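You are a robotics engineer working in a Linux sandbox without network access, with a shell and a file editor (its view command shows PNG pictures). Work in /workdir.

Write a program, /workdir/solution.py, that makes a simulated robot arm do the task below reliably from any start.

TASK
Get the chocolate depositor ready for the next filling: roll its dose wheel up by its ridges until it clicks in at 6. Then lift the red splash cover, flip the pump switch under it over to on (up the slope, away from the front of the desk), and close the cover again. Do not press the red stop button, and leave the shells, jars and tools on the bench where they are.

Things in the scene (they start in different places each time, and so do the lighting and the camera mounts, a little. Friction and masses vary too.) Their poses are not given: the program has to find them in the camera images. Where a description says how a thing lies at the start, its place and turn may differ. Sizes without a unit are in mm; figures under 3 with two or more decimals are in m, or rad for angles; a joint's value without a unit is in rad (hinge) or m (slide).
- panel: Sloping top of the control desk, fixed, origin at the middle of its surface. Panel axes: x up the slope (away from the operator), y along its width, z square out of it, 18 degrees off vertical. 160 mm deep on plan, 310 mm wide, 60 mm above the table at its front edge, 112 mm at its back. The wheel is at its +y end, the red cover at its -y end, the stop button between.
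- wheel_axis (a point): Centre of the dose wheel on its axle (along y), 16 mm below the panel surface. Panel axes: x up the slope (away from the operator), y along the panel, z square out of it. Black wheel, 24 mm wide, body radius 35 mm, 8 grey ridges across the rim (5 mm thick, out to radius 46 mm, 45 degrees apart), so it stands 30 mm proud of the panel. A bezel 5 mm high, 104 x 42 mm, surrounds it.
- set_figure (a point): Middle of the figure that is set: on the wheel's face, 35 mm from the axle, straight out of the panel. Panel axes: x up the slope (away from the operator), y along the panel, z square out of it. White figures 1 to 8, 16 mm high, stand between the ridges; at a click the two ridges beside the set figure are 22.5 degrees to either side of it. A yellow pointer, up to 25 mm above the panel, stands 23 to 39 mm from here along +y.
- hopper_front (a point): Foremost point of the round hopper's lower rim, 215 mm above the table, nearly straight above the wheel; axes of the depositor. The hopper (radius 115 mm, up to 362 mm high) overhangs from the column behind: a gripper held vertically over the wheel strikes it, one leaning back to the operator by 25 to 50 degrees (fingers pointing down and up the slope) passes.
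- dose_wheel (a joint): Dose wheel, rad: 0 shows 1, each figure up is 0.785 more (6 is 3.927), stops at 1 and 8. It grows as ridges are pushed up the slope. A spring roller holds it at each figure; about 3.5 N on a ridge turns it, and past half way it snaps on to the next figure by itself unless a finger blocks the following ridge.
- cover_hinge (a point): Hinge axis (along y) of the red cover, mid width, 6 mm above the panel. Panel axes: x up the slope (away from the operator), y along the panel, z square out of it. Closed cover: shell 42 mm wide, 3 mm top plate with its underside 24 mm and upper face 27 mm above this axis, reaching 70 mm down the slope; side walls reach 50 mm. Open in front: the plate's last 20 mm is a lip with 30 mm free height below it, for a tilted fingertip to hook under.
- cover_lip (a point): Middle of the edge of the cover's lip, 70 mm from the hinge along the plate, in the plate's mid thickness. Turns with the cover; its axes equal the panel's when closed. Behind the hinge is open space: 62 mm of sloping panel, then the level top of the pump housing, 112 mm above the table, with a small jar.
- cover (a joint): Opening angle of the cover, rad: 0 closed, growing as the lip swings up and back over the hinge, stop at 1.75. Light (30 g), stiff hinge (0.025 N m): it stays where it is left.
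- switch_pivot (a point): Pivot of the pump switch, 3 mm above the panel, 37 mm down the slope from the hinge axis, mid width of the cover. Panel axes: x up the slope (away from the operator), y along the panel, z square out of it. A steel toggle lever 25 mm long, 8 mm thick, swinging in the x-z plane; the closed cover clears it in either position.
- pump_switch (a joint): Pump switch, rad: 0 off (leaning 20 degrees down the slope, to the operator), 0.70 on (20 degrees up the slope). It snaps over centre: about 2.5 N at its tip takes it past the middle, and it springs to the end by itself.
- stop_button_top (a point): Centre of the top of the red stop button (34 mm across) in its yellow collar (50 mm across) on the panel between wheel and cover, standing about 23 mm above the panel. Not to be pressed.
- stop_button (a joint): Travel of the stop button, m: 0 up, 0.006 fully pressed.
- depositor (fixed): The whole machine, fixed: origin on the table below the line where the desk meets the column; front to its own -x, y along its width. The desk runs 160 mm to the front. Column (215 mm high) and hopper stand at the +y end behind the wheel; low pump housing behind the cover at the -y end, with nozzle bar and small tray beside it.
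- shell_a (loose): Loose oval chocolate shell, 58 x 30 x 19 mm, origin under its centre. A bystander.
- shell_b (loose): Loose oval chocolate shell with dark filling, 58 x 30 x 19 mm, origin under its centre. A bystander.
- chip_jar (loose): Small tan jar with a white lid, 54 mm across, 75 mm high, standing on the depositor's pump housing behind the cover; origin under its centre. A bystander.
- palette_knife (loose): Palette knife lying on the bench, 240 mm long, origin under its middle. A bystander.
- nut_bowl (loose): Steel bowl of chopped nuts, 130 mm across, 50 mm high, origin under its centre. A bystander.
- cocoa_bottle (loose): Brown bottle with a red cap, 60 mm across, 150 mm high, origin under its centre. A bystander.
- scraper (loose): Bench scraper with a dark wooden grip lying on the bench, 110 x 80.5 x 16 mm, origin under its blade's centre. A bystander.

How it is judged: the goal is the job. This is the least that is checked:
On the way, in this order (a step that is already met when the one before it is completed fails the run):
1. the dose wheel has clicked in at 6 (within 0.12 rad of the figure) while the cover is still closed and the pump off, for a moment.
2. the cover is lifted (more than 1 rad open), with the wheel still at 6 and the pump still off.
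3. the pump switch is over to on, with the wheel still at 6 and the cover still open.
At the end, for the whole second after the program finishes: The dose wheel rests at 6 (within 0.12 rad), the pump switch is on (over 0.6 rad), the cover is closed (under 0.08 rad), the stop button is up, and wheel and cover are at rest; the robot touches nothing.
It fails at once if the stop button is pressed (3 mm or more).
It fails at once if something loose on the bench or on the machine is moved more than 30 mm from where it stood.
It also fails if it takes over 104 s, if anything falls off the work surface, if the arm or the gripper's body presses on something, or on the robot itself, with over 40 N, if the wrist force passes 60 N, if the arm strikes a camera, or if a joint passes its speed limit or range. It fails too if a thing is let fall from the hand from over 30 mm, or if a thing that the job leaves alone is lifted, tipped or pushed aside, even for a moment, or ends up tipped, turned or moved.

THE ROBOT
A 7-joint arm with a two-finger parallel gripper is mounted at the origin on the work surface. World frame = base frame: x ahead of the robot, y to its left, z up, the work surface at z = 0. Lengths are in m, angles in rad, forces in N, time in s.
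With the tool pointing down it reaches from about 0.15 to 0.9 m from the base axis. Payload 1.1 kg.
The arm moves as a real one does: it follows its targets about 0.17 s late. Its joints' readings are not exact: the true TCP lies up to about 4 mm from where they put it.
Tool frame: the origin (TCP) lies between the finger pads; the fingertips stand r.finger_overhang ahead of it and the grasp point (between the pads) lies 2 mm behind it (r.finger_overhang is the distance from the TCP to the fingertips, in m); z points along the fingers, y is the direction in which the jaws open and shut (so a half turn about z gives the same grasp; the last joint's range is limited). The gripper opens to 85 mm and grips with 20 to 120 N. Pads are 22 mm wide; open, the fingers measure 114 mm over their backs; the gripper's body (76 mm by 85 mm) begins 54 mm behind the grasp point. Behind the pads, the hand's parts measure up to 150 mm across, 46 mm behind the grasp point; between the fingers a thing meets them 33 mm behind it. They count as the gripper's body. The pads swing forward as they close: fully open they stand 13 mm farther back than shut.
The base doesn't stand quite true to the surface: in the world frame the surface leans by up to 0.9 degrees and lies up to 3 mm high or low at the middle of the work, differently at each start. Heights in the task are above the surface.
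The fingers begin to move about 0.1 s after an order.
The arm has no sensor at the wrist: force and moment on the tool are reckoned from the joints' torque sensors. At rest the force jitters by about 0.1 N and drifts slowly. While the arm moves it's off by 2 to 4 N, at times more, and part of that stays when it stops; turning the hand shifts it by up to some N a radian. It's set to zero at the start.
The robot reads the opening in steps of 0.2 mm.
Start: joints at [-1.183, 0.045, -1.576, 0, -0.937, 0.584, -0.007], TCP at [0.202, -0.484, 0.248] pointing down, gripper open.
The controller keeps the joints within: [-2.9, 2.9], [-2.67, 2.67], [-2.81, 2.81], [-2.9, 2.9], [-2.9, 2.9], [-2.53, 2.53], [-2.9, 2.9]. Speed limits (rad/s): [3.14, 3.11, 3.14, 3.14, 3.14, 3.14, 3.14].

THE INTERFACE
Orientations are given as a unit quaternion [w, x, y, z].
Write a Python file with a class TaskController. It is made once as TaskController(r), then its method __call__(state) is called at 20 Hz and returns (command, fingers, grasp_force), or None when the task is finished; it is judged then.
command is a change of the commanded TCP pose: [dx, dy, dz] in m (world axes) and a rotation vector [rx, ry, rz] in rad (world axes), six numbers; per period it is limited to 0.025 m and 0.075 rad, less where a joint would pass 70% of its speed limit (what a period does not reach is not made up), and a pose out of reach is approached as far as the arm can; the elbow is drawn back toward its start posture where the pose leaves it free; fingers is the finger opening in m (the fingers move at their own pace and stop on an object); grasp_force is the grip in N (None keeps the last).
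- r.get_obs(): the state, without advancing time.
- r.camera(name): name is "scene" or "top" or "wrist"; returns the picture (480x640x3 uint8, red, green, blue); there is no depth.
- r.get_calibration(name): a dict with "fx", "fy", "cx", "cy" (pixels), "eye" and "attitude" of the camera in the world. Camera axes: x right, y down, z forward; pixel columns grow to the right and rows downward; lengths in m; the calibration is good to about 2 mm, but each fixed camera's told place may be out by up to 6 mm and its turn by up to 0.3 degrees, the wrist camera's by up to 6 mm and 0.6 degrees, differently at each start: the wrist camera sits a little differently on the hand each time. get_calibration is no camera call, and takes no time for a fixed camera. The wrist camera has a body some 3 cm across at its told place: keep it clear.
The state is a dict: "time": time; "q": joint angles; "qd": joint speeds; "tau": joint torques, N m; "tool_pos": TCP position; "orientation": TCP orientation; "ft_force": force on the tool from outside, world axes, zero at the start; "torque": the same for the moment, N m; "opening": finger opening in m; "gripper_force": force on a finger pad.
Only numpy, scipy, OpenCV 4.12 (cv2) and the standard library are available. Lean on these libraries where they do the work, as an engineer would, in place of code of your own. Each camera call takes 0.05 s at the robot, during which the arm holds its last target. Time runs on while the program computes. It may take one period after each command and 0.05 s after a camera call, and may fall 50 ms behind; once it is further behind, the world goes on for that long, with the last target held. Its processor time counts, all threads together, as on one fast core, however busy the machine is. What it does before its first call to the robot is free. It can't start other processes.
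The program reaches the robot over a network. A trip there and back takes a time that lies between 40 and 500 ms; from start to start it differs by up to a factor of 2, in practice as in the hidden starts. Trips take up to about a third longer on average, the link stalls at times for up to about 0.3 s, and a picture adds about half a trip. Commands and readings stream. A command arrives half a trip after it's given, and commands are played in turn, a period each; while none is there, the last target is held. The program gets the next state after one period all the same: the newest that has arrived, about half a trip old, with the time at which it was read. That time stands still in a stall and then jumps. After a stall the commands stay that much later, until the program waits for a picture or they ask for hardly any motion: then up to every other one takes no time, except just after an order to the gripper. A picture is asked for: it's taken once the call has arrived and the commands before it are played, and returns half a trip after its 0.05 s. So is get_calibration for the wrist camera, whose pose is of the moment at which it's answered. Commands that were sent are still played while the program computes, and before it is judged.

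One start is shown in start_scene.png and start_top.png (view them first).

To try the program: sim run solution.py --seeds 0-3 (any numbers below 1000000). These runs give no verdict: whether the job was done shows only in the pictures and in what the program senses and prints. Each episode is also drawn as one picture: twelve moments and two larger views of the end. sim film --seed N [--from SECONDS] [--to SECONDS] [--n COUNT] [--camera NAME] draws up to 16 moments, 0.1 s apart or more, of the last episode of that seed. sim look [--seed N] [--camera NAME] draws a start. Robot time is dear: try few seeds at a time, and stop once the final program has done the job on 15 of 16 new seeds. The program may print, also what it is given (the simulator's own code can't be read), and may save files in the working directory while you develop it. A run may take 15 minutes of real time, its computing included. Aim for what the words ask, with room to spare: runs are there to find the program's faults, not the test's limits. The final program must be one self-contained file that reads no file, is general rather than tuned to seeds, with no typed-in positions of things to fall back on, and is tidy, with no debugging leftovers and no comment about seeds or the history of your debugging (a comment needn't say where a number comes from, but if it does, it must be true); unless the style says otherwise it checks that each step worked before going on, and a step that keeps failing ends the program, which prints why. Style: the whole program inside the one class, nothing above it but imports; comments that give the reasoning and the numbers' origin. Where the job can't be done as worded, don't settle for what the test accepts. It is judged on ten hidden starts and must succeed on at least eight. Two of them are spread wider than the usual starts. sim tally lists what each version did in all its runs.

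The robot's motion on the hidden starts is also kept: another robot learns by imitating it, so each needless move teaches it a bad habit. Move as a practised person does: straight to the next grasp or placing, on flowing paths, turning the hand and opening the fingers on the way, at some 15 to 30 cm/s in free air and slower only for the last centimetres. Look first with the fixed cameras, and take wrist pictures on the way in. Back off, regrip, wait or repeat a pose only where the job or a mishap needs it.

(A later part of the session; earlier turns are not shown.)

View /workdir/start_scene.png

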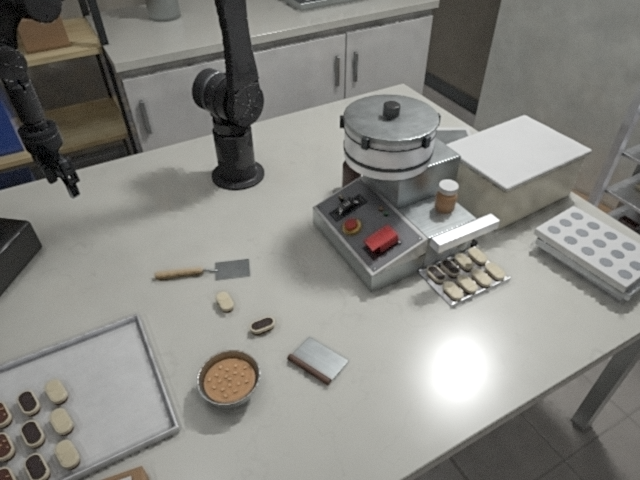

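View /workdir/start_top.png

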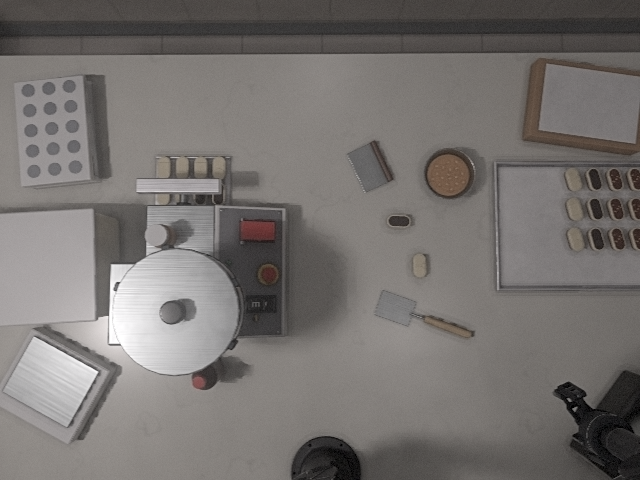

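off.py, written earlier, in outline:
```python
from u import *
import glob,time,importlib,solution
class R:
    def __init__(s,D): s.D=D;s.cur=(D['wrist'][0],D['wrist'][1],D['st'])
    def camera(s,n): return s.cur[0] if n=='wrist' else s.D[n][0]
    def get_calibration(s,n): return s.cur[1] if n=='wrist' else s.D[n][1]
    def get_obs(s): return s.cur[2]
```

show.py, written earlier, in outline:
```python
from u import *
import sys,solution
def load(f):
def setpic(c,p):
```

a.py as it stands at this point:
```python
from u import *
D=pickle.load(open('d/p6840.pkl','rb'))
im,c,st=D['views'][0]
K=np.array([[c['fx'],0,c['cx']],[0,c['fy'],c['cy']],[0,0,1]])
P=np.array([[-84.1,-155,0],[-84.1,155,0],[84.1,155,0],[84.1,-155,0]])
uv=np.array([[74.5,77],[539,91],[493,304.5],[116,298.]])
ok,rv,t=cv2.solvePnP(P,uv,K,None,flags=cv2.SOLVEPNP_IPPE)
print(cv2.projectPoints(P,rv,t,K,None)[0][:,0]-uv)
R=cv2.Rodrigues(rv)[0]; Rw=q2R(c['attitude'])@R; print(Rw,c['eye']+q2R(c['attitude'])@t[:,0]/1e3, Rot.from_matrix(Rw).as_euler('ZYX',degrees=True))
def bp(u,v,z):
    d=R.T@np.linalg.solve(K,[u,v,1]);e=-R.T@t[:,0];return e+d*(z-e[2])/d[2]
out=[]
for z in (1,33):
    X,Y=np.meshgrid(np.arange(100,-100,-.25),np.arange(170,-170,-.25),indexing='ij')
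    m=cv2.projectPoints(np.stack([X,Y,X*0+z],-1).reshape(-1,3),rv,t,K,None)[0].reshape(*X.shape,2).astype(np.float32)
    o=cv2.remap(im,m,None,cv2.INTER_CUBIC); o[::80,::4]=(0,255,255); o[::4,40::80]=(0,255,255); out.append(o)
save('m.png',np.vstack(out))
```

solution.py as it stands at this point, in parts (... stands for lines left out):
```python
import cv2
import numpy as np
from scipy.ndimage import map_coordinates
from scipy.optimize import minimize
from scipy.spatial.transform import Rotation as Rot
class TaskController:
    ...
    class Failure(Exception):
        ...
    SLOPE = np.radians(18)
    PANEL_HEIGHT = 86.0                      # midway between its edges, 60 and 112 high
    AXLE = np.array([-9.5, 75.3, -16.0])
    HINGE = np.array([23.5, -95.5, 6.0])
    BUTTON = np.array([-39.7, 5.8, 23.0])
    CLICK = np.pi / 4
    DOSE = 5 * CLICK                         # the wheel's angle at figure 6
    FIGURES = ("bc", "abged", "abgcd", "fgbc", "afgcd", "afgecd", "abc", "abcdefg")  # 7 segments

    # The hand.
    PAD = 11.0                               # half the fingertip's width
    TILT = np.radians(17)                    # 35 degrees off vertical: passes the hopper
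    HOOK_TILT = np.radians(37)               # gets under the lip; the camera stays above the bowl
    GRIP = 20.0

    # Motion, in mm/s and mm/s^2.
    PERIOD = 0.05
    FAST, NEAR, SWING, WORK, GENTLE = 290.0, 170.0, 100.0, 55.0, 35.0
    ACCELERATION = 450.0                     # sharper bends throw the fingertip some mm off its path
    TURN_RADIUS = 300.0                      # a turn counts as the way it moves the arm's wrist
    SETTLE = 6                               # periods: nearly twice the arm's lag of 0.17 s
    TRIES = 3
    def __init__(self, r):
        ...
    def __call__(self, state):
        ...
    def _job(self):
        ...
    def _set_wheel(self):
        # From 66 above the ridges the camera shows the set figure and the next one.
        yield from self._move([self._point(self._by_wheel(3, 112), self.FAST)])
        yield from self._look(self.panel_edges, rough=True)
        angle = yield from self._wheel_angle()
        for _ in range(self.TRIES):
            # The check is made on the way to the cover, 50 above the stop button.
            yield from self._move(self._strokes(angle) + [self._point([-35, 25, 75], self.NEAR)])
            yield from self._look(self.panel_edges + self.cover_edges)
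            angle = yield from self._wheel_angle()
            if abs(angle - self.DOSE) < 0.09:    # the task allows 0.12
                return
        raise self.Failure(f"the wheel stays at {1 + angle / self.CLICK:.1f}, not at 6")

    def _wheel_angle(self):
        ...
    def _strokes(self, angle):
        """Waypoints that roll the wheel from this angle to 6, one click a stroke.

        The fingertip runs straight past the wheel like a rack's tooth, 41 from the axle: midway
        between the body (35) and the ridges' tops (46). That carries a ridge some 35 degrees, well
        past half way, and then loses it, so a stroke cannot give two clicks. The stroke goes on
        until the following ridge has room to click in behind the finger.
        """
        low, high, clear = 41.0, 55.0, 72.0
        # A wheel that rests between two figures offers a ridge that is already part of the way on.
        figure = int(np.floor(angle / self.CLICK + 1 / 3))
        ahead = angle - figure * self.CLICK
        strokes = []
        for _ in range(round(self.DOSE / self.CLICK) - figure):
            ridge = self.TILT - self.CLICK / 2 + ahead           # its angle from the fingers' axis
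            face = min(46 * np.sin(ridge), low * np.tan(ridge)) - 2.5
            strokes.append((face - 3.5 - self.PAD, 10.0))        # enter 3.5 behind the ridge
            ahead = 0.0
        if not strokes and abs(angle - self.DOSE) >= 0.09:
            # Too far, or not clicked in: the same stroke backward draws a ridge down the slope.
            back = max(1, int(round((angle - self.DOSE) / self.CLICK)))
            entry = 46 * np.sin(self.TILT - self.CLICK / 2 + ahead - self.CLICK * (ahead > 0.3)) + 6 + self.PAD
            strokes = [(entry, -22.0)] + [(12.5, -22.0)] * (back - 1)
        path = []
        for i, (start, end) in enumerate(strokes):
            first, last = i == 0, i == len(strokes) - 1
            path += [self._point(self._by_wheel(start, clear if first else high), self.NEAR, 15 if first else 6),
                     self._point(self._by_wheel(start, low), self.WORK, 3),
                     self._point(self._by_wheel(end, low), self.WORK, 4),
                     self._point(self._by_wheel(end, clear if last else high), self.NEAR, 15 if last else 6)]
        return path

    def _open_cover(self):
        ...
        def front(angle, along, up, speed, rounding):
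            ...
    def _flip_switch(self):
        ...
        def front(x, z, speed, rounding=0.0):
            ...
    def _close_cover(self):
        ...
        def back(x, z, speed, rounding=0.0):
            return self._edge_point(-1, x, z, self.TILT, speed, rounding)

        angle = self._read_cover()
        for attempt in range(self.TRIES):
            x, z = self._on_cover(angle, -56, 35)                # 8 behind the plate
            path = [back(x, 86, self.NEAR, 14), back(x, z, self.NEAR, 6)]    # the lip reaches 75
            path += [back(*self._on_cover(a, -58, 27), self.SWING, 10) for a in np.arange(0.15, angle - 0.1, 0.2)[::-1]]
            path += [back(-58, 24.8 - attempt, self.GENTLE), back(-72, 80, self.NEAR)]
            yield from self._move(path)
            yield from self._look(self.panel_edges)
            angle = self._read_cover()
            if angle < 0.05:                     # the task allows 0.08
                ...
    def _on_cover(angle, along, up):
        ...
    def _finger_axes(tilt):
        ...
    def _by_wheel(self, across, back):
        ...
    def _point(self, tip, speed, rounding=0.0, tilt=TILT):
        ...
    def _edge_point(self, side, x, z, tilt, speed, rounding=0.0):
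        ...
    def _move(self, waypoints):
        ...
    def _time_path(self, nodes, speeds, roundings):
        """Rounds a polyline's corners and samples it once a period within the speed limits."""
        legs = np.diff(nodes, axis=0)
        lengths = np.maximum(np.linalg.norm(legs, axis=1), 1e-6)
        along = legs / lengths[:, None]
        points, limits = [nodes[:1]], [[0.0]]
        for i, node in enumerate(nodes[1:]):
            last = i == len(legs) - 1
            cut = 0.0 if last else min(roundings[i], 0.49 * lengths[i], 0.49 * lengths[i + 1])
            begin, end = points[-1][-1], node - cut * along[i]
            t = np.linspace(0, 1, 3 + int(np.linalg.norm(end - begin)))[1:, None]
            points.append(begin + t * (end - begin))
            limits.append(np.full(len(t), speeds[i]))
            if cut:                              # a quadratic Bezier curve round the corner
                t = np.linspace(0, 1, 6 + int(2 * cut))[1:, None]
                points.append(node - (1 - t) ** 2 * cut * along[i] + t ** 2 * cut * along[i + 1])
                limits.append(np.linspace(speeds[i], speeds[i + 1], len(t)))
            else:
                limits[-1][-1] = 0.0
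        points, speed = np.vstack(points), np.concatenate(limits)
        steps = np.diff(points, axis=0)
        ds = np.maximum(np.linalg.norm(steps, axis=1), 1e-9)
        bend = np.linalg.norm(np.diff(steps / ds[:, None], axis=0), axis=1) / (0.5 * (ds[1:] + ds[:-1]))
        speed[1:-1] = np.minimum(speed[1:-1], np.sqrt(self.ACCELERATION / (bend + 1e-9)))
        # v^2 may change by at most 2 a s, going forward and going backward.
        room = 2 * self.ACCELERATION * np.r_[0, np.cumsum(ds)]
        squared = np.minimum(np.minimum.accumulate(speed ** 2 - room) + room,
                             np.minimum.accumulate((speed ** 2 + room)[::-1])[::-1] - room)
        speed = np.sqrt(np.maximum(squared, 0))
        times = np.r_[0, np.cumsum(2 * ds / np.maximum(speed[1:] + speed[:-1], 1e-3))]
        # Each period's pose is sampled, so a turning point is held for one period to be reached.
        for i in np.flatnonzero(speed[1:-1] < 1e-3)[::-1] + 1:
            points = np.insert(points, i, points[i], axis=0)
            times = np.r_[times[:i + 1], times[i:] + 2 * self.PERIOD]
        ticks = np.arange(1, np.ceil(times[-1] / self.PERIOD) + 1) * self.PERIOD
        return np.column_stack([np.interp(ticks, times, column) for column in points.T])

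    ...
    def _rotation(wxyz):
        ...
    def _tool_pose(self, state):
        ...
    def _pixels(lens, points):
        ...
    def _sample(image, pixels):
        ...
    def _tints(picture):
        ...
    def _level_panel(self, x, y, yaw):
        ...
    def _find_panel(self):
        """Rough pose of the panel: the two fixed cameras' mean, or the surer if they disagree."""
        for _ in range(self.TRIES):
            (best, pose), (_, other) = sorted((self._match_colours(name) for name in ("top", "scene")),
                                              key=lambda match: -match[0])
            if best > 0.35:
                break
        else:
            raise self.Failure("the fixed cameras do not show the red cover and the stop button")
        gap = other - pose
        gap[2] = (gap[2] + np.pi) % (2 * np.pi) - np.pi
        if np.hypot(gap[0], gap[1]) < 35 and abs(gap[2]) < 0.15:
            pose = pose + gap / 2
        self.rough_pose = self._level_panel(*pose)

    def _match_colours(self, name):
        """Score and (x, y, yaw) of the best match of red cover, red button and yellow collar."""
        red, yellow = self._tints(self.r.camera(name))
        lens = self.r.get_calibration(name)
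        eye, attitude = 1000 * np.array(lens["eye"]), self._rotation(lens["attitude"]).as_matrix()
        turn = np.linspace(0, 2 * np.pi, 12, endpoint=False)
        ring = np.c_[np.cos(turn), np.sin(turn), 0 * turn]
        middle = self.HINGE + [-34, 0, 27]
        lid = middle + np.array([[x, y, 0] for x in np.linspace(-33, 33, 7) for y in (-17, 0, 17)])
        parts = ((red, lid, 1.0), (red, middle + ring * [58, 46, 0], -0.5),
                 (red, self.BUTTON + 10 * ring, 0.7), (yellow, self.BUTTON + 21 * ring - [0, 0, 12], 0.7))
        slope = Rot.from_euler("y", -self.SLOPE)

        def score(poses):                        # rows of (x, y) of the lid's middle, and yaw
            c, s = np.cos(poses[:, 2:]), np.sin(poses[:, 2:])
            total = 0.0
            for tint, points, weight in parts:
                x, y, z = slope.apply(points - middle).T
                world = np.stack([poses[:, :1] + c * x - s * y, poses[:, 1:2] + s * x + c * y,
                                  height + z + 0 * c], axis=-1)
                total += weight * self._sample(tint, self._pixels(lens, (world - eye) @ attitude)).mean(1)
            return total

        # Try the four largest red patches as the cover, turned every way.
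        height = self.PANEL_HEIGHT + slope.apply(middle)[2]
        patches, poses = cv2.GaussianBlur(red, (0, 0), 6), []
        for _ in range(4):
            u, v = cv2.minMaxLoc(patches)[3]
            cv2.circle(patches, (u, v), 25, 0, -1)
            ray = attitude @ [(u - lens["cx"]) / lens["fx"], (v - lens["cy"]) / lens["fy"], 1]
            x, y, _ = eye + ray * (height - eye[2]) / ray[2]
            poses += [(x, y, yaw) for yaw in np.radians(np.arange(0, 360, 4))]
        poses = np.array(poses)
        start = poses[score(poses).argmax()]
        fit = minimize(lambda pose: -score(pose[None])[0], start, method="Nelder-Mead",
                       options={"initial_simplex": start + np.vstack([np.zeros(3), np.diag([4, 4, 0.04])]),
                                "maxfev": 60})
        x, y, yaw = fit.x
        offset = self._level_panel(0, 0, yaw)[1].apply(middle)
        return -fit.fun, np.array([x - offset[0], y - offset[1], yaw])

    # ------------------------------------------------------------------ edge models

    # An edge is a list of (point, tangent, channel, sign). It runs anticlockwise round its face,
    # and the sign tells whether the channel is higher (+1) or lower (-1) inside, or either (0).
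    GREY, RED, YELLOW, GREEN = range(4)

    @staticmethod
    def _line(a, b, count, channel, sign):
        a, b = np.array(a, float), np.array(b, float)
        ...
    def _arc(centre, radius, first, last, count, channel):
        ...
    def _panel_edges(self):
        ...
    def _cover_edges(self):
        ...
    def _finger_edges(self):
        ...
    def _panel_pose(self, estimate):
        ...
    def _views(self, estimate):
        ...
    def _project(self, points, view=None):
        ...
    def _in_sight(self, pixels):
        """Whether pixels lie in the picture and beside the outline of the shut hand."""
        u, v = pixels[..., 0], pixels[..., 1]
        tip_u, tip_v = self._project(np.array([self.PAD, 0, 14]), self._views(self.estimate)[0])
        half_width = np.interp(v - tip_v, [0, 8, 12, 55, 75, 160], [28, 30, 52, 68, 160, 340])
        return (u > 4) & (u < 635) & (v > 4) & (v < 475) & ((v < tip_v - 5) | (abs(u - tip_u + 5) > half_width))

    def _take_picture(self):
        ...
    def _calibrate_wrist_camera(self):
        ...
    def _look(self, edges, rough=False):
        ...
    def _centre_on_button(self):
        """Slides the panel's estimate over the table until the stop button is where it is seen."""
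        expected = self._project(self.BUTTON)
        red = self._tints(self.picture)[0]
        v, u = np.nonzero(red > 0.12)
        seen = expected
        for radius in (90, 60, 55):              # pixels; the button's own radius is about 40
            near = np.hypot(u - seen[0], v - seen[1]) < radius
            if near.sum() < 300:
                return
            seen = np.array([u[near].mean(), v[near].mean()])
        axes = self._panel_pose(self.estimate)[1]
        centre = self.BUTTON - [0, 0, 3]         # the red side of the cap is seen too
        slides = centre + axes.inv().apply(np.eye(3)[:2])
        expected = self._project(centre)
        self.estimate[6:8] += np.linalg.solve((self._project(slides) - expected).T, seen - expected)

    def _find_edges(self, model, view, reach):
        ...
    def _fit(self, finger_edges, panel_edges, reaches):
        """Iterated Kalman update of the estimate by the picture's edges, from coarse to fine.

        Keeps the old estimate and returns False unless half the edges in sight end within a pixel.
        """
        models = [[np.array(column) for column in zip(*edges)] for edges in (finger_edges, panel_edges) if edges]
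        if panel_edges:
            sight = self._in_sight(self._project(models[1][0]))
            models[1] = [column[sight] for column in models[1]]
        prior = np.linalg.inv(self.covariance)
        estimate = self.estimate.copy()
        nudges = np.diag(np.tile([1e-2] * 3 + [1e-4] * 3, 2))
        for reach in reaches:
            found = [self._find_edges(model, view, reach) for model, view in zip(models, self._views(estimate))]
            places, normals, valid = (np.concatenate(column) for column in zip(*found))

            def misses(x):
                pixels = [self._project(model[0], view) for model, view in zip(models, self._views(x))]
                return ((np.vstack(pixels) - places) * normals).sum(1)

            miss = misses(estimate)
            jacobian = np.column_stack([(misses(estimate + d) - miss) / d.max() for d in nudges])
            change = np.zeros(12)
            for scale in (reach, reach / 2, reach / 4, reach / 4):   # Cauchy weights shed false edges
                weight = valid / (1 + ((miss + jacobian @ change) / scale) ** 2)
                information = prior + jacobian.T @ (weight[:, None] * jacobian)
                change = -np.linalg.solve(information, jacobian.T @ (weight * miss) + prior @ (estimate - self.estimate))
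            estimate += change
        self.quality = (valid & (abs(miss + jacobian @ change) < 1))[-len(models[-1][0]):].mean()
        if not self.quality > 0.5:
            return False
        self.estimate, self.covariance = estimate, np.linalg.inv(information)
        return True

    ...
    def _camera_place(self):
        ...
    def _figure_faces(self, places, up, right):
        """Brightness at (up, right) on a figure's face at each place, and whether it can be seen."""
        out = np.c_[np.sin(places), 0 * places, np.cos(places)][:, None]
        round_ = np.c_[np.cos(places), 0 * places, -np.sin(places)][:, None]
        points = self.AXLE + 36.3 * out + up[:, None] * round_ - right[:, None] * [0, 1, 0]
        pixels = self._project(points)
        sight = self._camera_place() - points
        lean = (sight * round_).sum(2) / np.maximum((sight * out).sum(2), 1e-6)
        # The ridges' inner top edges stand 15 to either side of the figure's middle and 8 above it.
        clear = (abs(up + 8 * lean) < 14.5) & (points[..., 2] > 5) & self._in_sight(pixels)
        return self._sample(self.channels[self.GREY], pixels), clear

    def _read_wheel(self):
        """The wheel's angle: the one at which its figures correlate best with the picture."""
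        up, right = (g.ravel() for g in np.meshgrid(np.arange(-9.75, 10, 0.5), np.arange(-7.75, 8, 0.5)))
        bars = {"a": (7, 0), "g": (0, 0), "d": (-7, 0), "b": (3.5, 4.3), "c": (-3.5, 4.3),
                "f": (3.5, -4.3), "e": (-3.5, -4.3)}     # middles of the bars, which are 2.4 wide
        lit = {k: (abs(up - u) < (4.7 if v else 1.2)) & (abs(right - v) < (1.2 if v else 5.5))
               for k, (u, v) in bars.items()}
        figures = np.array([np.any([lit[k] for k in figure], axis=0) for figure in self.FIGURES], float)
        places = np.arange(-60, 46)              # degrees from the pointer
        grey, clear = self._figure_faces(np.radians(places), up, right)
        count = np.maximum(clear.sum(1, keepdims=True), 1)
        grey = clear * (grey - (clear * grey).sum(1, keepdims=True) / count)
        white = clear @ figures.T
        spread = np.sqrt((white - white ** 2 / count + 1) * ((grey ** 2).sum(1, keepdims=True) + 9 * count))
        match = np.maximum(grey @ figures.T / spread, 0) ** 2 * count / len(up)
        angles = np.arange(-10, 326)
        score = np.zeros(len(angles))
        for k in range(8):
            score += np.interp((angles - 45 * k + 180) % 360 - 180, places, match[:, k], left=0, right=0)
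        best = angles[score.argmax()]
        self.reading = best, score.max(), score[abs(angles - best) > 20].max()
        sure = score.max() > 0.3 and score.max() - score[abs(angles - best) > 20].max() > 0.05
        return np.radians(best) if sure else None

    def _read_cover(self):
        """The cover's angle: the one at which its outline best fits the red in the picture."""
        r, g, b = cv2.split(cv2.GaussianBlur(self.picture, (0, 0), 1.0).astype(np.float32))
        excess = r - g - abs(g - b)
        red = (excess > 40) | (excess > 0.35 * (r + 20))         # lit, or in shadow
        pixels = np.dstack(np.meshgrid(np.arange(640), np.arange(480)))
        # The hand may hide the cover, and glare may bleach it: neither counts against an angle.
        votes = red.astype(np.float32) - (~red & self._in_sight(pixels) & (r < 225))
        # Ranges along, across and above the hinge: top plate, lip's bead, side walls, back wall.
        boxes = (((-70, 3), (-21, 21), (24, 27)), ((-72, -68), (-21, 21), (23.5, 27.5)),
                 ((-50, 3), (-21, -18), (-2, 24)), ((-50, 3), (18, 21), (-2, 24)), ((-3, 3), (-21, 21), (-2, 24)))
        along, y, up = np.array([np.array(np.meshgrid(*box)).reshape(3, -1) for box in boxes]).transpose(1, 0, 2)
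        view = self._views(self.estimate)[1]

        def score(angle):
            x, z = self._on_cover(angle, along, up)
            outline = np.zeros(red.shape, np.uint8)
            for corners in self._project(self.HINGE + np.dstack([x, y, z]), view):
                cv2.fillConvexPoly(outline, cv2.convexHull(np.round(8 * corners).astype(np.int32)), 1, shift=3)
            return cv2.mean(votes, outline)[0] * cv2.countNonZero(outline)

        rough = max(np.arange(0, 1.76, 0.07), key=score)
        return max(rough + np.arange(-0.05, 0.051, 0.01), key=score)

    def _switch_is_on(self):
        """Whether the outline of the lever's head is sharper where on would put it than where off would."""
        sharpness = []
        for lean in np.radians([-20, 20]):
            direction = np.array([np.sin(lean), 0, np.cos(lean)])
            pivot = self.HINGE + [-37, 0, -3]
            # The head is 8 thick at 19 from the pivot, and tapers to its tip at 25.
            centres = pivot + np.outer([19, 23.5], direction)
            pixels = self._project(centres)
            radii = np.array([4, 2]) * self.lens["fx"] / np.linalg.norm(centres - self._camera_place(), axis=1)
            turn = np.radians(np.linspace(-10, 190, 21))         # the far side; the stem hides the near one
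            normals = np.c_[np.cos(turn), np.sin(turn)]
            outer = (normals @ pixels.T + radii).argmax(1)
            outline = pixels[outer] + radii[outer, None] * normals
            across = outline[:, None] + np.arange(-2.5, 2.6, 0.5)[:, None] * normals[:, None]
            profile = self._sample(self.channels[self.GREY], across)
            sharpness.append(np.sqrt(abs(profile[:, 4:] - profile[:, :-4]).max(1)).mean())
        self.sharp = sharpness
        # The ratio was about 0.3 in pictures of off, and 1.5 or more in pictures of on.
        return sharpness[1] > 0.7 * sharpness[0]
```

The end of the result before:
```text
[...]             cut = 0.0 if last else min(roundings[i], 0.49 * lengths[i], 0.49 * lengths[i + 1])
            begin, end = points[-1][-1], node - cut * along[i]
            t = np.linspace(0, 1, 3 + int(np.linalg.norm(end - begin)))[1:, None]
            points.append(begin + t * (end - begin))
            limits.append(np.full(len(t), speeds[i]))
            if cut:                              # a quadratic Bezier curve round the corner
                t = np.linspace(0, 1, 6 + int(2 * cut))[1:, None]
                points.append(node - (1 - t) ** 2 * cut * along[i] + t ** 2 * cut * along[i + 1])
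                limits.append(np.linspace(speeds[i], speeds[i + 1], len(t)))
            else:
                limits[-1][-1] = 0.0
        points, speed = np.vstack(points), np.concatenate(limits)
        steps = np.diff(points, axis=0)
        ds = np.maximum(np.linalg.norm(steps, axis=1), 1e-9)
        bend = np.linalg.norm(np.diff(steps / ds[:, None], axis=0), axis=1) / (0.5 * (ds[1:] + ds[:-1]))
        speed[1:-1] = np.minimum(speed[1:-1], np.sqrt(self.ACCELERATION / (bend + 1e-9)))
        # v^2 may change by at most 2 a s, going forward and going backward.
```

```bash
cd /workdir; python3 - <<'E'
s=open('solution.py').read()
def rep(a,b):
    global s
    assert a in s,a
    s=s.replace(a,b)
rep("24.8 - attempt","25.2 - attempt")
rep("((-72, -68), (-21, 21), (23.5, 27.5))","((-71.3, -68), (-21, 21), (25, 27.5))")
rep("(((-70, 3), (-21, 21), (24, 27))","(((-69.5, 3), (-21, 21), (24.5, 27))")
rep("if angle < 0.05:  ","if angle < 0.06:  ")
rep("red > 0.12","red > 0.2")
rep("# The ratio was about 0.3 in pictures of off, and 1.5 or more in pictures of on.","# Measured ratios: up to 0.4 with the switch off, from about 1.3 with it on.")
rep("        self.sharp = sharpness\n","")
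rep("        self.reading = best, score.max(), score[abs(angles - best) > 20].max()\n","")
rep("""        self.quality = (valid & (abs(miss + jacobian @ change) < 1))[-len(models[-1][0]):].mean()
        if not self.quality > 0.5:
""","""        agree = valid & (abs(miss + jacobian @ change) < 1)
        if not agree[-len(models[-1][0]):].mean() > 0.5:
""")
rep("""        def score(poses): ""","""        height = self.PANEL_HEIGHT + slope.apply(middle)[2]

        def score(poses): """)
rep("""every way.
        height = self.PANEL_HEIGHT + slope.apply(middle)[2]
""","""every way.
""")
rep("weight))\n" if False else "0.7))\n        slope = Rot.from_euler(\"y\", -self.SLOPE)\n\n","0.7))\n        slope = Rot.from_euler(\"y\", -self.SLOPE)\n")
rep("            if best > 0.35:\n","            if best > 0.35:                      # a clear view scores about 0.75\n")
rep("""        # Each period's pose is sampled, so a turning point is held for one period to be reached.""","""        # A turning point is held for two periods, so that the lagging arm gets there.""")
rep("""            back = max(1, int(round((angle - self.DOSE) / self.CLICK)))
            entry = 46 * np.sin(self.TILT - self.CLICK / 2 + ahead - self.CLICK * (ahead > 0.3)) + 6 + self.PAD
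            strokes = [(entry, -22.0)] + [(12.5, -22.0)] * (back - 1)
""","""            ahead -= self.CLICK * (ahead > 0.3)
            for _ in range(max(1, round((angle - ahead - self.DOSE) / self.CLICK))):
                face = 46 * np.sin(self.TILT - self.CLICK / 2 + ahead) + 2.5
                strokes.append((face + 3.5 + self.PAD, -22.0))
                ahead = 0.0
""")
rep("if not strokes and abs(angle - self.DOSE) >= 0.09:","if not strokes and abs(angle - self.DOSE) >= self.SEATED:")
rep("if abs(angle - self.DOSE) < 0.09:    # the task allows 0.12","if abs(angle - self.DOSE) < self.SEATED:")
rep("    FIGURES =","    SEATED = 0.09                            # how near to it counts; the task allows 0.12\n    FIGURES =")
rep("    GRIP = 20.0\n","    GRIP = 20.0                              # the least there is: the fingers hold nothing\n")
rep('''"""The wheel's angle: the one at which its figures correlate best with the picture."""''','''"""The angle at which the wheel's figures correlate best with the picture; None if in doubt.

        The angle is searched in degrees, since the wheel can also rest between two figures.
        """''')
rep("        sure = score.max()","        # A figure in full view adds about 0.7 to the score.\n        sure = score.max()")
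rep("        points = self.AXLE + 36.3 * out","        # The figures are raised: they line up between pictures at a radius of 36.3.\n        points = self.AXLE + 36.3 * out")
rep("        half_width = np.interp(","        # The hand's half width, row by row below the fingertip, read off a picture with some margin.\n        half_width = np.interp(")
rep("(abs(u - tip_u + 5) > half_width))","(abs(u - tip_u + 5) > half_width))")
rep("# An edge is a list of (point, tangent, channel, sign). It runs","# An edge is a list of (point, tangent, channel, sign). It runs")
open('solution.py','w').write(s)
E
OMP_NUM_THREADS=1 python3 - <<'E'
from off import *
import show
D=pickle.load(open('d/p6840.pkl','rb'))
for s in range(10,40):
    E=dict(D)
    for k in ('top','scene','wrist'): E[k]=(cv2.imread(f'looks/{k}_{s}.png')[...,::-1].copy(),D[k][1])
    r,c=start(E);m=[c._match_colours(n) for n in('top','scene')]
    print(s,[(round(float(a),2),round(np.degrees(b[2]))) for a,b in m],c.estimate[:3].round(1),np.degrees(c.estimate[3:6]).round(2))
for f in sorted(glob.glob('d/r*.pkl')):
    D,c=show.load(f);o=[]
    for p in D['pics'][-3:]: show.setpic(c,p);o.append((round(float(c._read_cover()),2),bool(c._switch_is_on())))
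    print(f,o)
for ang in (0,45,67,180,203,225,233,247,270,292,315):
    print(ang,[round(float((w[0]-c.AXLE)@c._finger_axes(c.TILT)[0]),1) for w in c._strokes(np.radians(ang))[1::2]])
E
sed -n 255,600p solution.py; awk 'length>120' solution.py
```

```text
10 [(0.64, 83), (0.6, 85)] [ 2.8  2.5 -3.1] [-0.22 -0.03  0.1 ]
11 [(0.68, 64), (0.7, 62)] [ 3.9 -2.3 -2.4] [ 0.26  0.03 -0.18]
12 [(0.66, 89), (0.76, 84)] [-2.9 -0.7  3.2] [-0.1  -0.04 -0.02]
13 [(0.64, 103), (0.79, 98)] [-0.8 -3.6  2.1] [ 0.2  -0.03 -0.07]
14 [(0.73, 101), (0.76, 98)] [ 1.6 -2.3  0.6] [-0.07  0.    0.1 ]
15 [(0.55, 85), (0.8, 84)] [-2.   4.   3.1] [-0.18  0.01 -0.05]
16 [(0.73, 108), (0.8, 105)] [2.  0.3 2.6] [ 0.1   0.07 -0.06]
17 [(0.68, 92), (0.78, 91)] [-4.4  0.2  3.2] [ 0.21 -0.05 -0.3 ]
18 [(0.74, 67), (0.39, 65)] [ 2.2 -1.8  3.6] [ 0.12  0.06 -0.21]
19 [(0.47, 80), (0.79, 77)] [ 0.6  2.  -0.4] [ 0.08 -0.04 -0.27]
20 [(0.72, 100), (0.65, 99)] [-1.3 -1.1  1.9] [-0.07  0.02  0.16]
21 [(0.63, 78), (0.79, 79)] [-2.7 -1.   0.8] [ 0.08 -0.05 -0.09]
22 [(0.77, 108), (0.73, 102)] [ 1.4 -1.6 -2.4] [-0.09 -0.03  0.22]
23 [(0.57, 100), (0.77, 93)] [ 0.1 -1.4  4.4] [ 0.16  0.05 -0.23]
24 [(0.66, 73), (0.79, 73)] [-5.   3.1 -2.6] [-0.27 -0.14  0.08]
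25 [(0.67, 69), (0.78, 64)] [1.7 2.5 0.1] [-0.29 -0.02  0.21]
26 [(0.68, 109), (0.68, 108)] [3.3 0.1 1.3] [ 0.01  0.08 -0.17]
27 [(0.73, 109), (0.81, 101)] [-0.9 -4.  -2.6] [ 0.16 -0.07  0.04]
28 [(0.66, 93), (0.78, 91)] [-3.   1.6 -2.9] [ 0.02 -0.15 -0.14]
29 [(0.75, 64), (0.78, 60)] [ 2.2 -1.5  2.4] [-0.25  0.03  0.34]
30 [(0.52, 108), (0.81, 103)] [ 2.7 -1.3 -2.8] [-0.19 -0.03  0.12]
31 [(0.72, 69), (0.58, 70)] [-3.8 -4.8  0. ] [ 0.39 -0.08 -0.35]
32 [(0.78, 111), (0.76, 108)] [-1.6 -0.4  2.2] [ 0.02 -0.04 -0.27]
33 [(0.72, 94), (0.58, 92)] [-5.9 -1.2 -1.3] [ 0.1  -0.16 -0.27]
34 [(0.67, 61), (0.72, 64)] [2.7 1.7 0.1] [ 0.09  0.04 -0.01]
35 [(0.63, 96), (0.52, 94)] [ 3.  -2.1 -4.2] [-0.16 -0.03  0.26]
36 [(0.7, 77), (0.81, 76)] [-1.  -3.  -3.2] [-0.04 -0.12  0.12]
37 [(0.77, 108), (0.7, 103)] [ 1.1  0.5 -4.2] [ 0.07 -0.06 -0.14]
38 [(0.69, 67), (0.79, 68)] [ 1.7 -1.8  1.3] [ 0.11  0.06 -0.08]
39 [(0.44, 116), (0.74, 114)] [-3.  -3.4 -0.5] [-0.05 -0.06  0.15]
d/r5102_1263.pkl [(1.43, False), (1.38, True), (0.01, True)]
d/r5781_347.pkl [(1.47, False), (1.47, True), (0.0, True)]
d/r5809_229.pkl [(1.49, False), (1.46, True), (0.0, True)]
d/r5928_58.pkl [(1.43, True), (0.56, True), (0.0, True)]
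d/r6068_125.pkl [(1.53, False), (1.46, True), (0.02, True)]
d/r6071_881.pkl [(1.46, False), (1.47, True), (0.02, True)]
0 [-21.4, 10.0, -21.4, 10.0, -21.4, 10.0, -21.4, 10.0, -21.4, 10.0]
45 [-21.4, 10.0, -21.4, 10.0, -21.4, 10.0, -21.4, 10.0]
67 [-4.9, 10.0, -21.4, 10.0, -21.4, 10.0, -21.4, 10.0]
180 [-21.4, 10.0]
203 [-4.1, 10.0]
225 []
233 [19.0, -22.0]
247 [-4.9, -22.0]
270 [12.6, -22.0]
292 [-4.9, -22.0, 12.6, -22.0]
315 [12.6, -22.0, 12.6, -22.0]
                limits.append(np.linspace(speeds[i], speeds[i + 1], len(t)))
            else:
                limits[-1][-1] = 0.0
        points, speed = np.vstack(points), np.concatenate(limits)
        steps = np.diff(points, axis=0)
        ds = np.maximum(np.linalg.norm(steps, axis=1), 1e-9)
        bend = np.linalg.norm(np.diff(steps / ds[:, None], axis=0), axis=1) / (0.5 * (ds[1:] + ds[:-1]))
        speed[1:-1] = np.minimum(speed[1:-1], np.sqrt(self.ACCELERATION / (bend + 1e-9)))
        # v^2 may change by at most 2 a s, going forward and going backward.
        room = 2 * self.ACCELERATION * np.r_[0, np.cumsum(ds)]
        squared = np.minimum(np.minimum.accumulate(speed ** 2 - room) + room,
                             np.minimum.accumulate((speed ** 2 + room)[::-1])[::-1] - room)
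        speed = np.sqrt(np.maximum(squared, 0))
        times = np.r_[0, np.cumsum(2 * ds / np.maximum(speed[1:] + speed[:-1], 1e-3))]
        # A turning point is held for two periods, so that the lagging arm gets there.
        for i in np.flatnonzero(speed[1:-1] < 1e-3)[::-1] + 1:
            points = np.insert(points, i, points[i], axis=0)
            times = np.r_[times[:i + 1], times[i:] + 2 * self.PERIOD]
        ticks = np.arange(1, np.ceil(times[-1] / self.PERIOD) + 1) * self.PERIOD
        return np.column_stack([np.interp(ticks, times, column) for column in points.T])

    # ------------------------------------------------------------------ cameras

    @staticmethod
    def _rotation(wxyz):
        return Rot.from_quat(np.roll(wxyz, -1))

    def _tool_pose(self, state):
        return 1000 * np.array(state["tool_pos"]), self._rotation(state["orientation"])

    @staticmethod
    def _pixels(lens, points):
        """Pixels of points given in a camera's axes."""
        return points[..., :2] / points[..., 2:] * [lens["fx"], lens["fy"]] + [lens["cx"], lens["cy"]]

    @staticmethod
    def _sample(image, pixels):
        return map_coordinates(image, [pixels[..., 1], pixels[..., 0]], order=1, mode="nearest")

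    @staticmethod
    def _tints(picture):
        """Redness and yellowness, as shares of the brightness; orange things have little redness."""
        r, g, b = cv2.split(cv2.GaussianBlur(picture, (0, 0), 1.0).astype(np.float32))
        return np.clip((r - g - abs(g - b)) / (r + 20), 0, 0.4), np.clip((g - b) / (r + 20), 0, 0.4)

    def _level_panel(self, x, y, yaw):
        """Pose of the panel of a machine that stands on a true table."""
        return np.array([x, y, self.PANEL_HEIGHT]), Rot.from_euler("ZY", [yaw, -self.SLOPE])

    def _find_panel(self):
        """Rough pose of the panel: the two fixed cameras' mean, or the surer if they disagree."""
        for _ in range(self.TRIES):
            (best, pose), (_, other) = sorted((self._match_colours(name) for name in ("top", "scene")),
                                              key=lambda match: -match[0])
            if best > 0.35:                      # a clear view scores about 0.75
                break
        else:
            raise self.Failure("the fixed cameras do not show the red cover and the stop button")
        gap = other - pose
        gap[2] = (gap[2] + np.pi) % (2 * np.pi) - np.pi
        if np.hypot(gap[0], gap[1]) < 35 and abs(gap[2]) < 0.15:
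            pose = pose + gap / 2
        self.rough_pose = self._level_panel(*pose)

    def _match_colours(self, name):
        """Score and (x, y, yaw) of the best match of red cover, red button and yellow collar."""
        red, yellow = self._tints(self.r.camera(name))
        lens = self.r.get_calibration(name)
        eye, attitude = 1000 * np.array(lens["eye"]), self._rotation(lens["attitude"]).as_matrix()
        turn = np.linspace(0, 2 * np.pi, 12, endpoint=False)
        ring = np.c_[np.cos(turn), np.sin(turn), 0 * turn]
        middle = self.HINGE + [-34, 0, 27]
        lid = middle + np.array([[x, y, 0] for x in np.linspace(-33, 33, 7) for y in (-17, 0, 17)])
        parts = ((red, lid, 1.0), (red, middle + ring * [58, 46, 0], -0.5),
                 (red, self.BUTTON + 10 * ring, 0.7), (yellow, self.BUTTON + 21 * ring - [0, 0, 12], 0.7))
        slope = Rot.from_euler("y", -self.SLOPE)
        height = self.PANEL_HEIGHT + slope.apply(middle)[2]

        def score(poses):                        # rows of (x, y) of the lid's middle, and yaw
            c, s = np.cos(poses[:, 2:]), np.sin(poses[:, 2:])
            total = 0.0
            for tint, points, weight in parts:
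                x, y, z = slope.apply(points - middle).T
                world = np.stack([poses[:, :1] + c * x - s * y, poses[:, 1:2] + s * x + c * y,
                                  height + z + 0 * c], axis=-1)
                total += weight * self._sample(tint, self._pixels(lens, (world - eye) @ attitude)).mean(1)
            return total

        # Try the four largest red patches as the cover, turned every way.
        patches, poses = cv2.GaussianBlur(red, (0, 0), 6), []
        for _ in range(4):
            u, v = cv2.minMaxLoc(patches)[3]
            cv2.circle(patches, (u, v), 25, 0, -1)
            ray = attitude @ [(u - lens["cx"]) / lens["fx"], (v - lens["cy"]) / lens["fy"], 1]
            x, y, _ = eye + ray * (height - eye[2]) / ray[2]
            poses += [(x, y, yaw) for yaw in np.radians(np.arange(0, 360, 4))]
        poses = np.array(poses)
        start = poses[score(poses).argmax()]
        fit = minimize(lambda pose: -score(pose[None])[0], start, method="Nelder-Mead",
                       options={"initial_simplex": start + np.vstack([np.zeros(3), np.diag([4, 4, 0.04])]),
                                "maxfev": 60})
        x, y, yaw = fit.x
        offset = self._level_panel(0, 0, yaw)[1].apply(middle)
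        return -fit.fun, np.array([x - offset[0], y - offset[1], yaw])

    # ------------------------------------------------------------------ edge models

    # An edge is a list of (point, tangent, channel, sign). It runs anticlockwise round its face,
    # and the sign tells whether the channel is higher (+1) or lower (-1) inside, or either (0).
    GREY, RED, YELLOW, GREEN = range(4)

    @staticmethod
    def _line(a, b, count, channel, sign):
        a, b = np.array(a, float), np.array(b, float)
        tangent = (b - a) / np.linalg.norm(b - a)
        return [(a + t * (b - a), tangent, channel, sign) for t in np.linspace(0.08, 0.92, count)]

    @staticmethod
    def _arc(centre, radius, first, last, count, channel):
        return [(centre + radius * np.array([np.cos(t), np.sin(t), 0]), np.array([-np.sin(t), np.cos(t), 0]),
                 channel, 1) for t in np.radians(np.linspace(first, last, count))]

    def _panel_edges(self):
        """Face plate, desk front, bezel, stop button and two lamps, as fitted to wrist pictures."""
        edges = self._line((-84.3, 155, 0), (-84.3, -155, 0), 30, self.GREY, 1)
        plate = [(-75.4, 148.5, 2.5), (-75.4, -148.5, 2.5), (75.5, -148.5, 2.5), (75.5, 148.5, 2.5)]
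        for i, count in enumerate((30, 14, 30, 14)):
            edges += self._line(plate[i], plate[(i + 1) % 4], count, self.GREY, -1)
        x, y = self.AXLE[:2]
        edges += self._line((x - 52, y + 21, 2.5), (x - 52, y - 21, 2.5), 8, self.GREY, -1)
        bezel = [(x - 52, y - 21, 5), (x + 52, y - 21, 5), (x + 52, y + 21, 5), (x - 52, y + 21, 5)]
        for a, b in zip(bezel, bezel[1:]):
            edges += self._line(a, b, 10, self.GREY, -1)
        edges += self._arc(self.BUTTON - [0, 0, 19.6], 24.5, 120, 240, 14, self.YELLOW)
        edges += self._arc(self.BUTTON, 16.2, -80, 80, 14, self.RED)
        edges += self._arc(np.array([52.9, -20.2, 8.1]), 5, 0, 330, 12, self.GREEN)
        edges += self._arc(np.array([52.9, 3.9, 8.1]), 5, 0, 330, 12, self.RED)
        return edges

    def _cover_edges(self):
        """Outline of the closed cover's top plate, the lip's bead last."""
        at = lambda x, y, z=27.0: self.HINGE + [x, y, z]
        return (self._line(at(-65, -21), at(3.2, -21), 12, self.RED, 1)
                + self._line(at(3.2, -21), at(3.2, 21), 10, self.RED, 1)
                + self._line(at(-71.6, 21, 26.1), at(-71.6, -21, 26.1), 10, self.RED, 1))

    def _finger_edges(self):
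        """Edges of the open and of the shut pads, in tool axes, as fitted to wrist pictures."""
        opened, shut, x = [], [], self.PAD
        for s in (1, -1):
            opened += self._line((x, 50 * s, 0.4), (x, 43.8 * s, 0.4), 6, self.GREY, -s)
            opened += self._line((9, 42.8 * s, 4.4), (-9, 42.8 * s, 4.4), 10, self.GREY, -s)
            opened += self._line((-x, 42.8 * s, 1.4), (-x, 42.8 * s, -25.6), 14, self.GREY, -s)
            shut += self._line((x, 6.8 * s, 1.6), (x, 6.8 * s, -20.5), 8, self.GREY, -s)
            shut += self._line((x, 1.5 * s, 13.6), (x, 1.5 * s, -20.5), 10, self.GREY, s)
        shut += self._line((x, 6.8, -20.5), (x, -6.8, -20.5), 8, self.GREY, -1)
        shut += self._line((x, 6.8, 13.6), (x, -6.8, 13.6), 8, self.GREY, 0)
        return opened, shut

    # ------------------------------------------------------------------ pose from the wrist camera

    # The estimate holds shift and rotation vector of the camera on the hand (0:6) and of the
    # panel (6:12), from the told mount and from the fixed cameras' rough pose.

    def _panel_pose(self, estimate):
        origin, axes = self.rough_pose
        return origin + estimate[6:9], Rot.from_rotvec(estimate[9:]) * axes

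    def _views(self, estimate):
        """(matrix, shift) that take tool points and panel points into the wrist camera's axes."""
        to_camera = (Rot.from_rotvec(estimate[3:6]) * self.mount[1]).as_matrix().T
        shift = -to_camera @ (self.mount[0] + estimate[:3])
        from_world = to_camera @ self.seen_from[1].as_matrix().T
        origin, axes = self._panel_pose(estimate)
        return ((to_camera, shift),
                (from_world @ axes.as_matrix(), from_world @ (origin - self.seen_from[0]) + shift))

    def _project(self, points, view=None):
        """Pixels of panel points in the last wrist picture, or of any points in a given view."""
        matrix, shift = view or self._views(self.estimate)[1]
        return self._pixels(self.lens, points @ matrix.T + shift)

    def _in_sight(self, pixels):
        """Whether pixels lie in the picture and beside the outline of the shut hand."""
        u, v = pixels[..., 0], pixels[..., 1]
        tip_u, tip_v = self._project(np.array([self.PAD, 0, 14]), self._views(self.estimate)[0])
        # The hand's half width, row by row below the fingertip, read off a picture with some margin.
        half_width = np.interp(v - tip_v, [0, 8, 12, 55, 75, 160], [28, 30, 52, 68, 160, 340])
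        return (u > 4) & (u < 635) & (v > 4) & (v < 475) & ((v < tip_v - 5) | (abs(u - tip_u + 5) > half_width))

    def _take_picture(self):
        self.picture = self.r.camera("wrist")
        self.seen_from = self._tool_pose(self.r.get_obs())
        r, g, b = cv2.split(cv2.GaussianBlur(self.picture.astype(np.float32), (0, 0), 0.7))
        self.channels = (r + g + b) / 3, r - g, g - b, g - r

    def _calibrate_wrist_camera(self):
        """Finds how the camera sits on the hand from the open fingers, black against the bench."""
        self.lens = self.r.get_calibration("wrist")
        position, turn = self.target
        self.mount = (turn.inv().apply(1000 * np.array(self.lens["eye"]) - position),
                      turn.inv() * self._rotation(self.lens["attitude"]))
        # Standard deviations: about half the task's bounds on the mount and on the table's lean.
        self.estimate = np.zeros(12)
        self.covariance = np.diag(np.r_[[3] * 3, [0.005] * 3, 10, 10, 4, 0.008, 0.008, 0.04] ** 2)
        for _ in range(self.TRIES):
            self._take_picture()
            if self._fit(self.open_edges, [], (24, 12, 6, 3, 2)):
                return
        raise self.Failure("the wrist camera does not show the fingers where they should be")

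    def _look(self, edges, rough=False):
        """Lets the arm settle, takes a wrist picture and refines the panel's pose by these edges."""
        # The joints' errors change a little from one place to the next.
        self.covariance[6:, 6:] += np.diag(np.r_[[1.0] * 3, [0.002] * 3] ** 2)
        for _ in range(self.TRIES):
            for _ in range(self.SETTLE):
                yield np.zeros(6)
            self._take_picture()
            if np.linalg.norm(self.seen_from[0] - self.target[0]) > 5:
                self.target = self.seen_from     # motion that the controller cut short is not made up
            if rough:
                self._centre_on_button()
            if self._fit(self.shut_edges, edges, (14, 10, 6, 4, 3, 2) if rough else (7, 4, 2.5, 2)):
                return
        raise self.Failure("the wrist camera does not show the panel where it should be")

    def _centre_on_button(self):
        """Slides the panel's estimate over the table until the stop button is where it is seen."""
        expected = self._project(self.BUTTON)
        red = self._tints(self.picture)[0]
        v, u = np.nonzero(red > 0.2)
        seen = expected
        for radius in (90, 60, 55):              # pixels; the button's own radius is about 40
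            near = np.hypot(u - seen[0], v - seen[1]) < radius
            if near.sum() < 300:
                return
            seen = np.array([u[near].mean(), v[near].mean()])
        axes = self._panel_pose(self.estimate)[1]
        centre = self.BUTTON - [0, 0, 3]         # the red side of the cap is seen too
        slides = centre + axes.inv().apply(np.eye(3)[:2])
        expected = self._project(centre)
        self.estimate[6:8] += np.linalg.solve((self._project(slides) - expected).T, seen - expected)

    def _find_edges(self, model, view, reach):
        """Strongest step within reach pixels across each edge: place, normal, whether there is one."""
        points, tangents, channels, signs = model
        pixels = self._project(points, view)
        along = self._project(points + 0.1 * tangents, view) - pixels
        along /= np.linalg.norm(along, axis=1, keepdims=True)
        normal = np.c_[along[:, 1], -along[:, 0]]
        offsets = np.arange(-reach - 1, reach + 1.01, 0.25)
        grid = (pixels[:, None, None] + offsets[:, None, None] * normal[:, None, None]
                + np.array([[-1.0], [1.0]]) * along[:, None, None])
        profile = np.zeros(grid.shape[:2])
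        for channel in set(channels):
            rows = channels == channel
            profile[rows] = self._sample(self.channels[channel], grid[rows]).mean(2)
        step = profile[:, 4:] - profile[:, :-4]
        step = np.where(signs[:, None] == 0, abs(step), signs[:, None] * step)
        offset = offsets[step.argmax(1) + 2]
        return pixels + offset[:, None] * normal, normal, (step.max(1) > 3) & (abs(offset) < reach)

    def _fit(self, finger_edges, panel_edges, reaches):
        """Iterated Kalman update of the estimate by the picture's edges, from coarse to fine.

        Keeps the old estimate and returns False unless half the edges in sight end within a pixel.
        """
        models = [[np.array(column) for column in zip(*edges)] for edges in (finger_edges, panel_edges) if edges]
        if panel_edges:
            sight = self._in_sight(self._project(models[1][0]))
            models[1] = [column[sight] for column in models[1]]
        prior = np.linalg.inv(self.covariance)
        estimate = self.estimate.copy()
        nudges = np.diag(np.tile([1e-2] * 3 + [1e-4] * 3, 2))
        for reach in reaches:
            found = [self._find_edges(model, view, reach) for model, view in zip(models, self._views(estimate))]
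            places, normals, valid = (np.concatenate(column) for column in zip(*found))

            def misses(x):
                pixels = [self._project(model[0], view) for model, view in zip(models, self._views(x))]
                return ((np.vstack(pixels) - places) * normals).sum(1)

            miss = misses(estimate)
            jacobian = np.column_stack([(misses(estimate + d) - miss) / d.max() for d in nudges])
            change = np.zeros(12)
            for scale in (reach, reach / 2, reach / 4, reach / 4):   # Cauchy weights shed false edges
                weight = valid / (1 + ((miss + jacobian @ change) / scale) ** 2)
                information = prior + jacobian.T @ (weight[:, None] * jacobian)
                change = -np.linalg.solve(information, jacobian.T @ (weight * miss) + prior @ (estimate - self.estimate))
            estimate += change
        agree = valid & (abs(miss + jacobian @ change) < 1)
        if not agree[-len(models[-1][0]):].mean() > 0.5:
            return False
        self.estimate, self.covariance = estimate, np.linalg.inv(information)
        return True

    # ------------------------------------------------------------------ reading the machine

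    def _camera_place(self):
        matrix, shift = self._views(self.estimate)[1]
        return -matrix.T @ shift

    def _figure_faces(self, places, up, right):
        """Brightness at (up, right) on a figure's face at each place, and whether it can be seen."""
        out = np.c_[np.sin(places), 0 * places, np.cos(places)][:, None]
        round_ = np.c_[np.cos(places), 0 * places, -np.sin(places)][:, None]
        # The figures are raised: they line up between pictures at a radius of 36.3.
        points = self.AXLE + 36.3 * out + up[:, None] * round_ - right[:, None] * [0, 1, 0]
        pixels = self._project(points)
        sight = self._camera_place() - points
        lean = (sight * round_).sum(2) / np.maximum((sight * out).sum(2), 1e-6)
        # The ridges' inner top edges stand 15 to either side of the figure's middle and 8 above it.
        clear = (abs(up + 8 * lean) < 14.5) & (points[..., 2] > 5) & self._in_sight(pixels)
        return self._sample(self.channels[self.GREY], pixels), clear

    def _read_wheel(self):
        """The angle at which the wheel's figures correlate best with the picture; None if in doubt.

        The angle is searched in degrees, since the wheel can also rest between two figures.
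        """
        up, right = (g.ravel() for g in np.meshgrid(np.arange(-9.75, 10, 0.5), np.arange(-7.75, 8, 0.5)))
        bars = {"a": (7, 0), "g": (0, 0), "d": (-7, 0), "b": (3.5, 4.3), "c": (-3.5, 4.3),
                "f": (3.5, -4.3), "e": (-3.5, -4.3)}     # middles of the bars, which are 2.4 wide
        lit = {k: (abs(up - u) < (4.7 if v else 1.2)) & (abs(right - v) < (1.2 if v else 5.5))
               for k, (u, v) in bars.items()}
        figures = np.array([np.any([lit[k] for k in figure], axis=0) for figure in self.FIGURES], float)
        places = np.arange(-60, 46)              # degrees from the pointer
        grey, clear = self._figure_faces(np.radians(places), up, right)
        count = np.maximum(clear.sum(1, keepdims=True), 1)
        grey = clear * (grey - (clear * grey).sum(1, keepdims=True) / count)
        white = clear @ figures.T
        spread = np.sqrt((white - white ** 2 / count + 1) * ((grey ** 2).sum(1, keepdims=True) + 9 * count))
        match = np.maximum(grey @ figures.T / spread, 0) ** 2 * count / len(up)
        angles = np.arange(-10, 326)
        score = np.zeros(len(angles))
        for k in range(8):
            score += np.interp((angles - 45 * k + 180) % 360 - 180, places, match[:, k], left=0, right=0)
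        best = angles[score.argmax()]
        # A figure in full view adds about 0.7 to the score.
        sure = score.max() > 0.3 and score.max() - score[abs(angles - best) > 20].max() > 0.05
        return np.radians(best) if sure else None

    def _read_cover(self):
        """The cover's angle: the one at which its outline best fits the red in the picture."""
        r, g, b = cv2.split(cv2.GaussianBlur(self.picture, (0, 0), 1.0).astype(np.float32))
                change = -np.linalg.solve(information, jacobian.T @ (weight * miss) + prior @ (estimate - self.estimate))
```

```bash
cd /workdir; python3 - <<'E'
s=open('solution.py').read()
a="""                change = -np.linalg.solve(information, jacobian.T @ (weight * miss) + prior @ (estimate - self.estimate))
"""
assert a in s
s=s.replace(a,"""                gradient = jacobian.T @ (weight * miss) + prior @ (estimate - self.estimate)
                change = -np.linalg.solve(information, gradient)
""")
s=s.replace("""        expected = self._project(self.BUTTON)
        red = self._tints(self.picture)[0]
        v, u = np.nonzero(red > 0.2)
        seen = expected
""","""        v, u = np.nonzero(self._tints(self.picture)[0] > 0.2)
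        seen = self._project(self.BUTTON)
""").replace("Outline of the closed cover's top plate, the lip's bead last.","Outline of the closed cover's top plate: far side, back, and the lip's bead.")
open('solution.py','w').write(s)
E
cat > pert.py <<'E'
from show import *
import glob
rng=np.random.default_rng(0)
for f in sorted(glob.glob('d/r*.pkl')):
    D,c=load(f);p=D['pics'][1];setpic(c,p);o,a=c._panel_pose(p['est']);ref=o+a.apply(c.AXLE+[0,0,40]);err=[]
    for k in range(40):
        c.rough_pose=c._level_panel(o[0]+rng.uniform(-16,16),o[1]+rng.uniform(-16,16),a.as_euler('ZYX')[0]+np.radians(rng.uniform(-4,4)))
        c.estimate=D['pics'][0]['est'].copy();c.covariance=D['pics'][0]['cov'].copy();c.target=p['seen']
        try: list(c._look(c.panel_edges,True));o2,a2=c._panel_pose(c.estimate);err.append(np.linalg.norm(o2+a2.apply(c.AXLE+[0,0,40])-ref))
        except c.Failure: err.append(99)
    print(f,np.sort(err)[[20,-3,-2,-1]].round(2))
E
OMP_NUM_THREADS=1 python3 pert.py
```

```text
d/r5102_1263.pkl [0.02 0.04 0.04 0.05]
d/r5781_347.pkl [0.03 0.09 0.09 0.09]
d/r5809_229.pkl [0.03 0.04 0.04 0.05]
d/r5928_58.pkl [0.03 0.05 0.05 0.05]
d/r6068_125.pkl [0.02 0.04 0.04 0.04]
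d/r6071_881.pkl [0.04 0.07 0.08 0.08]
```

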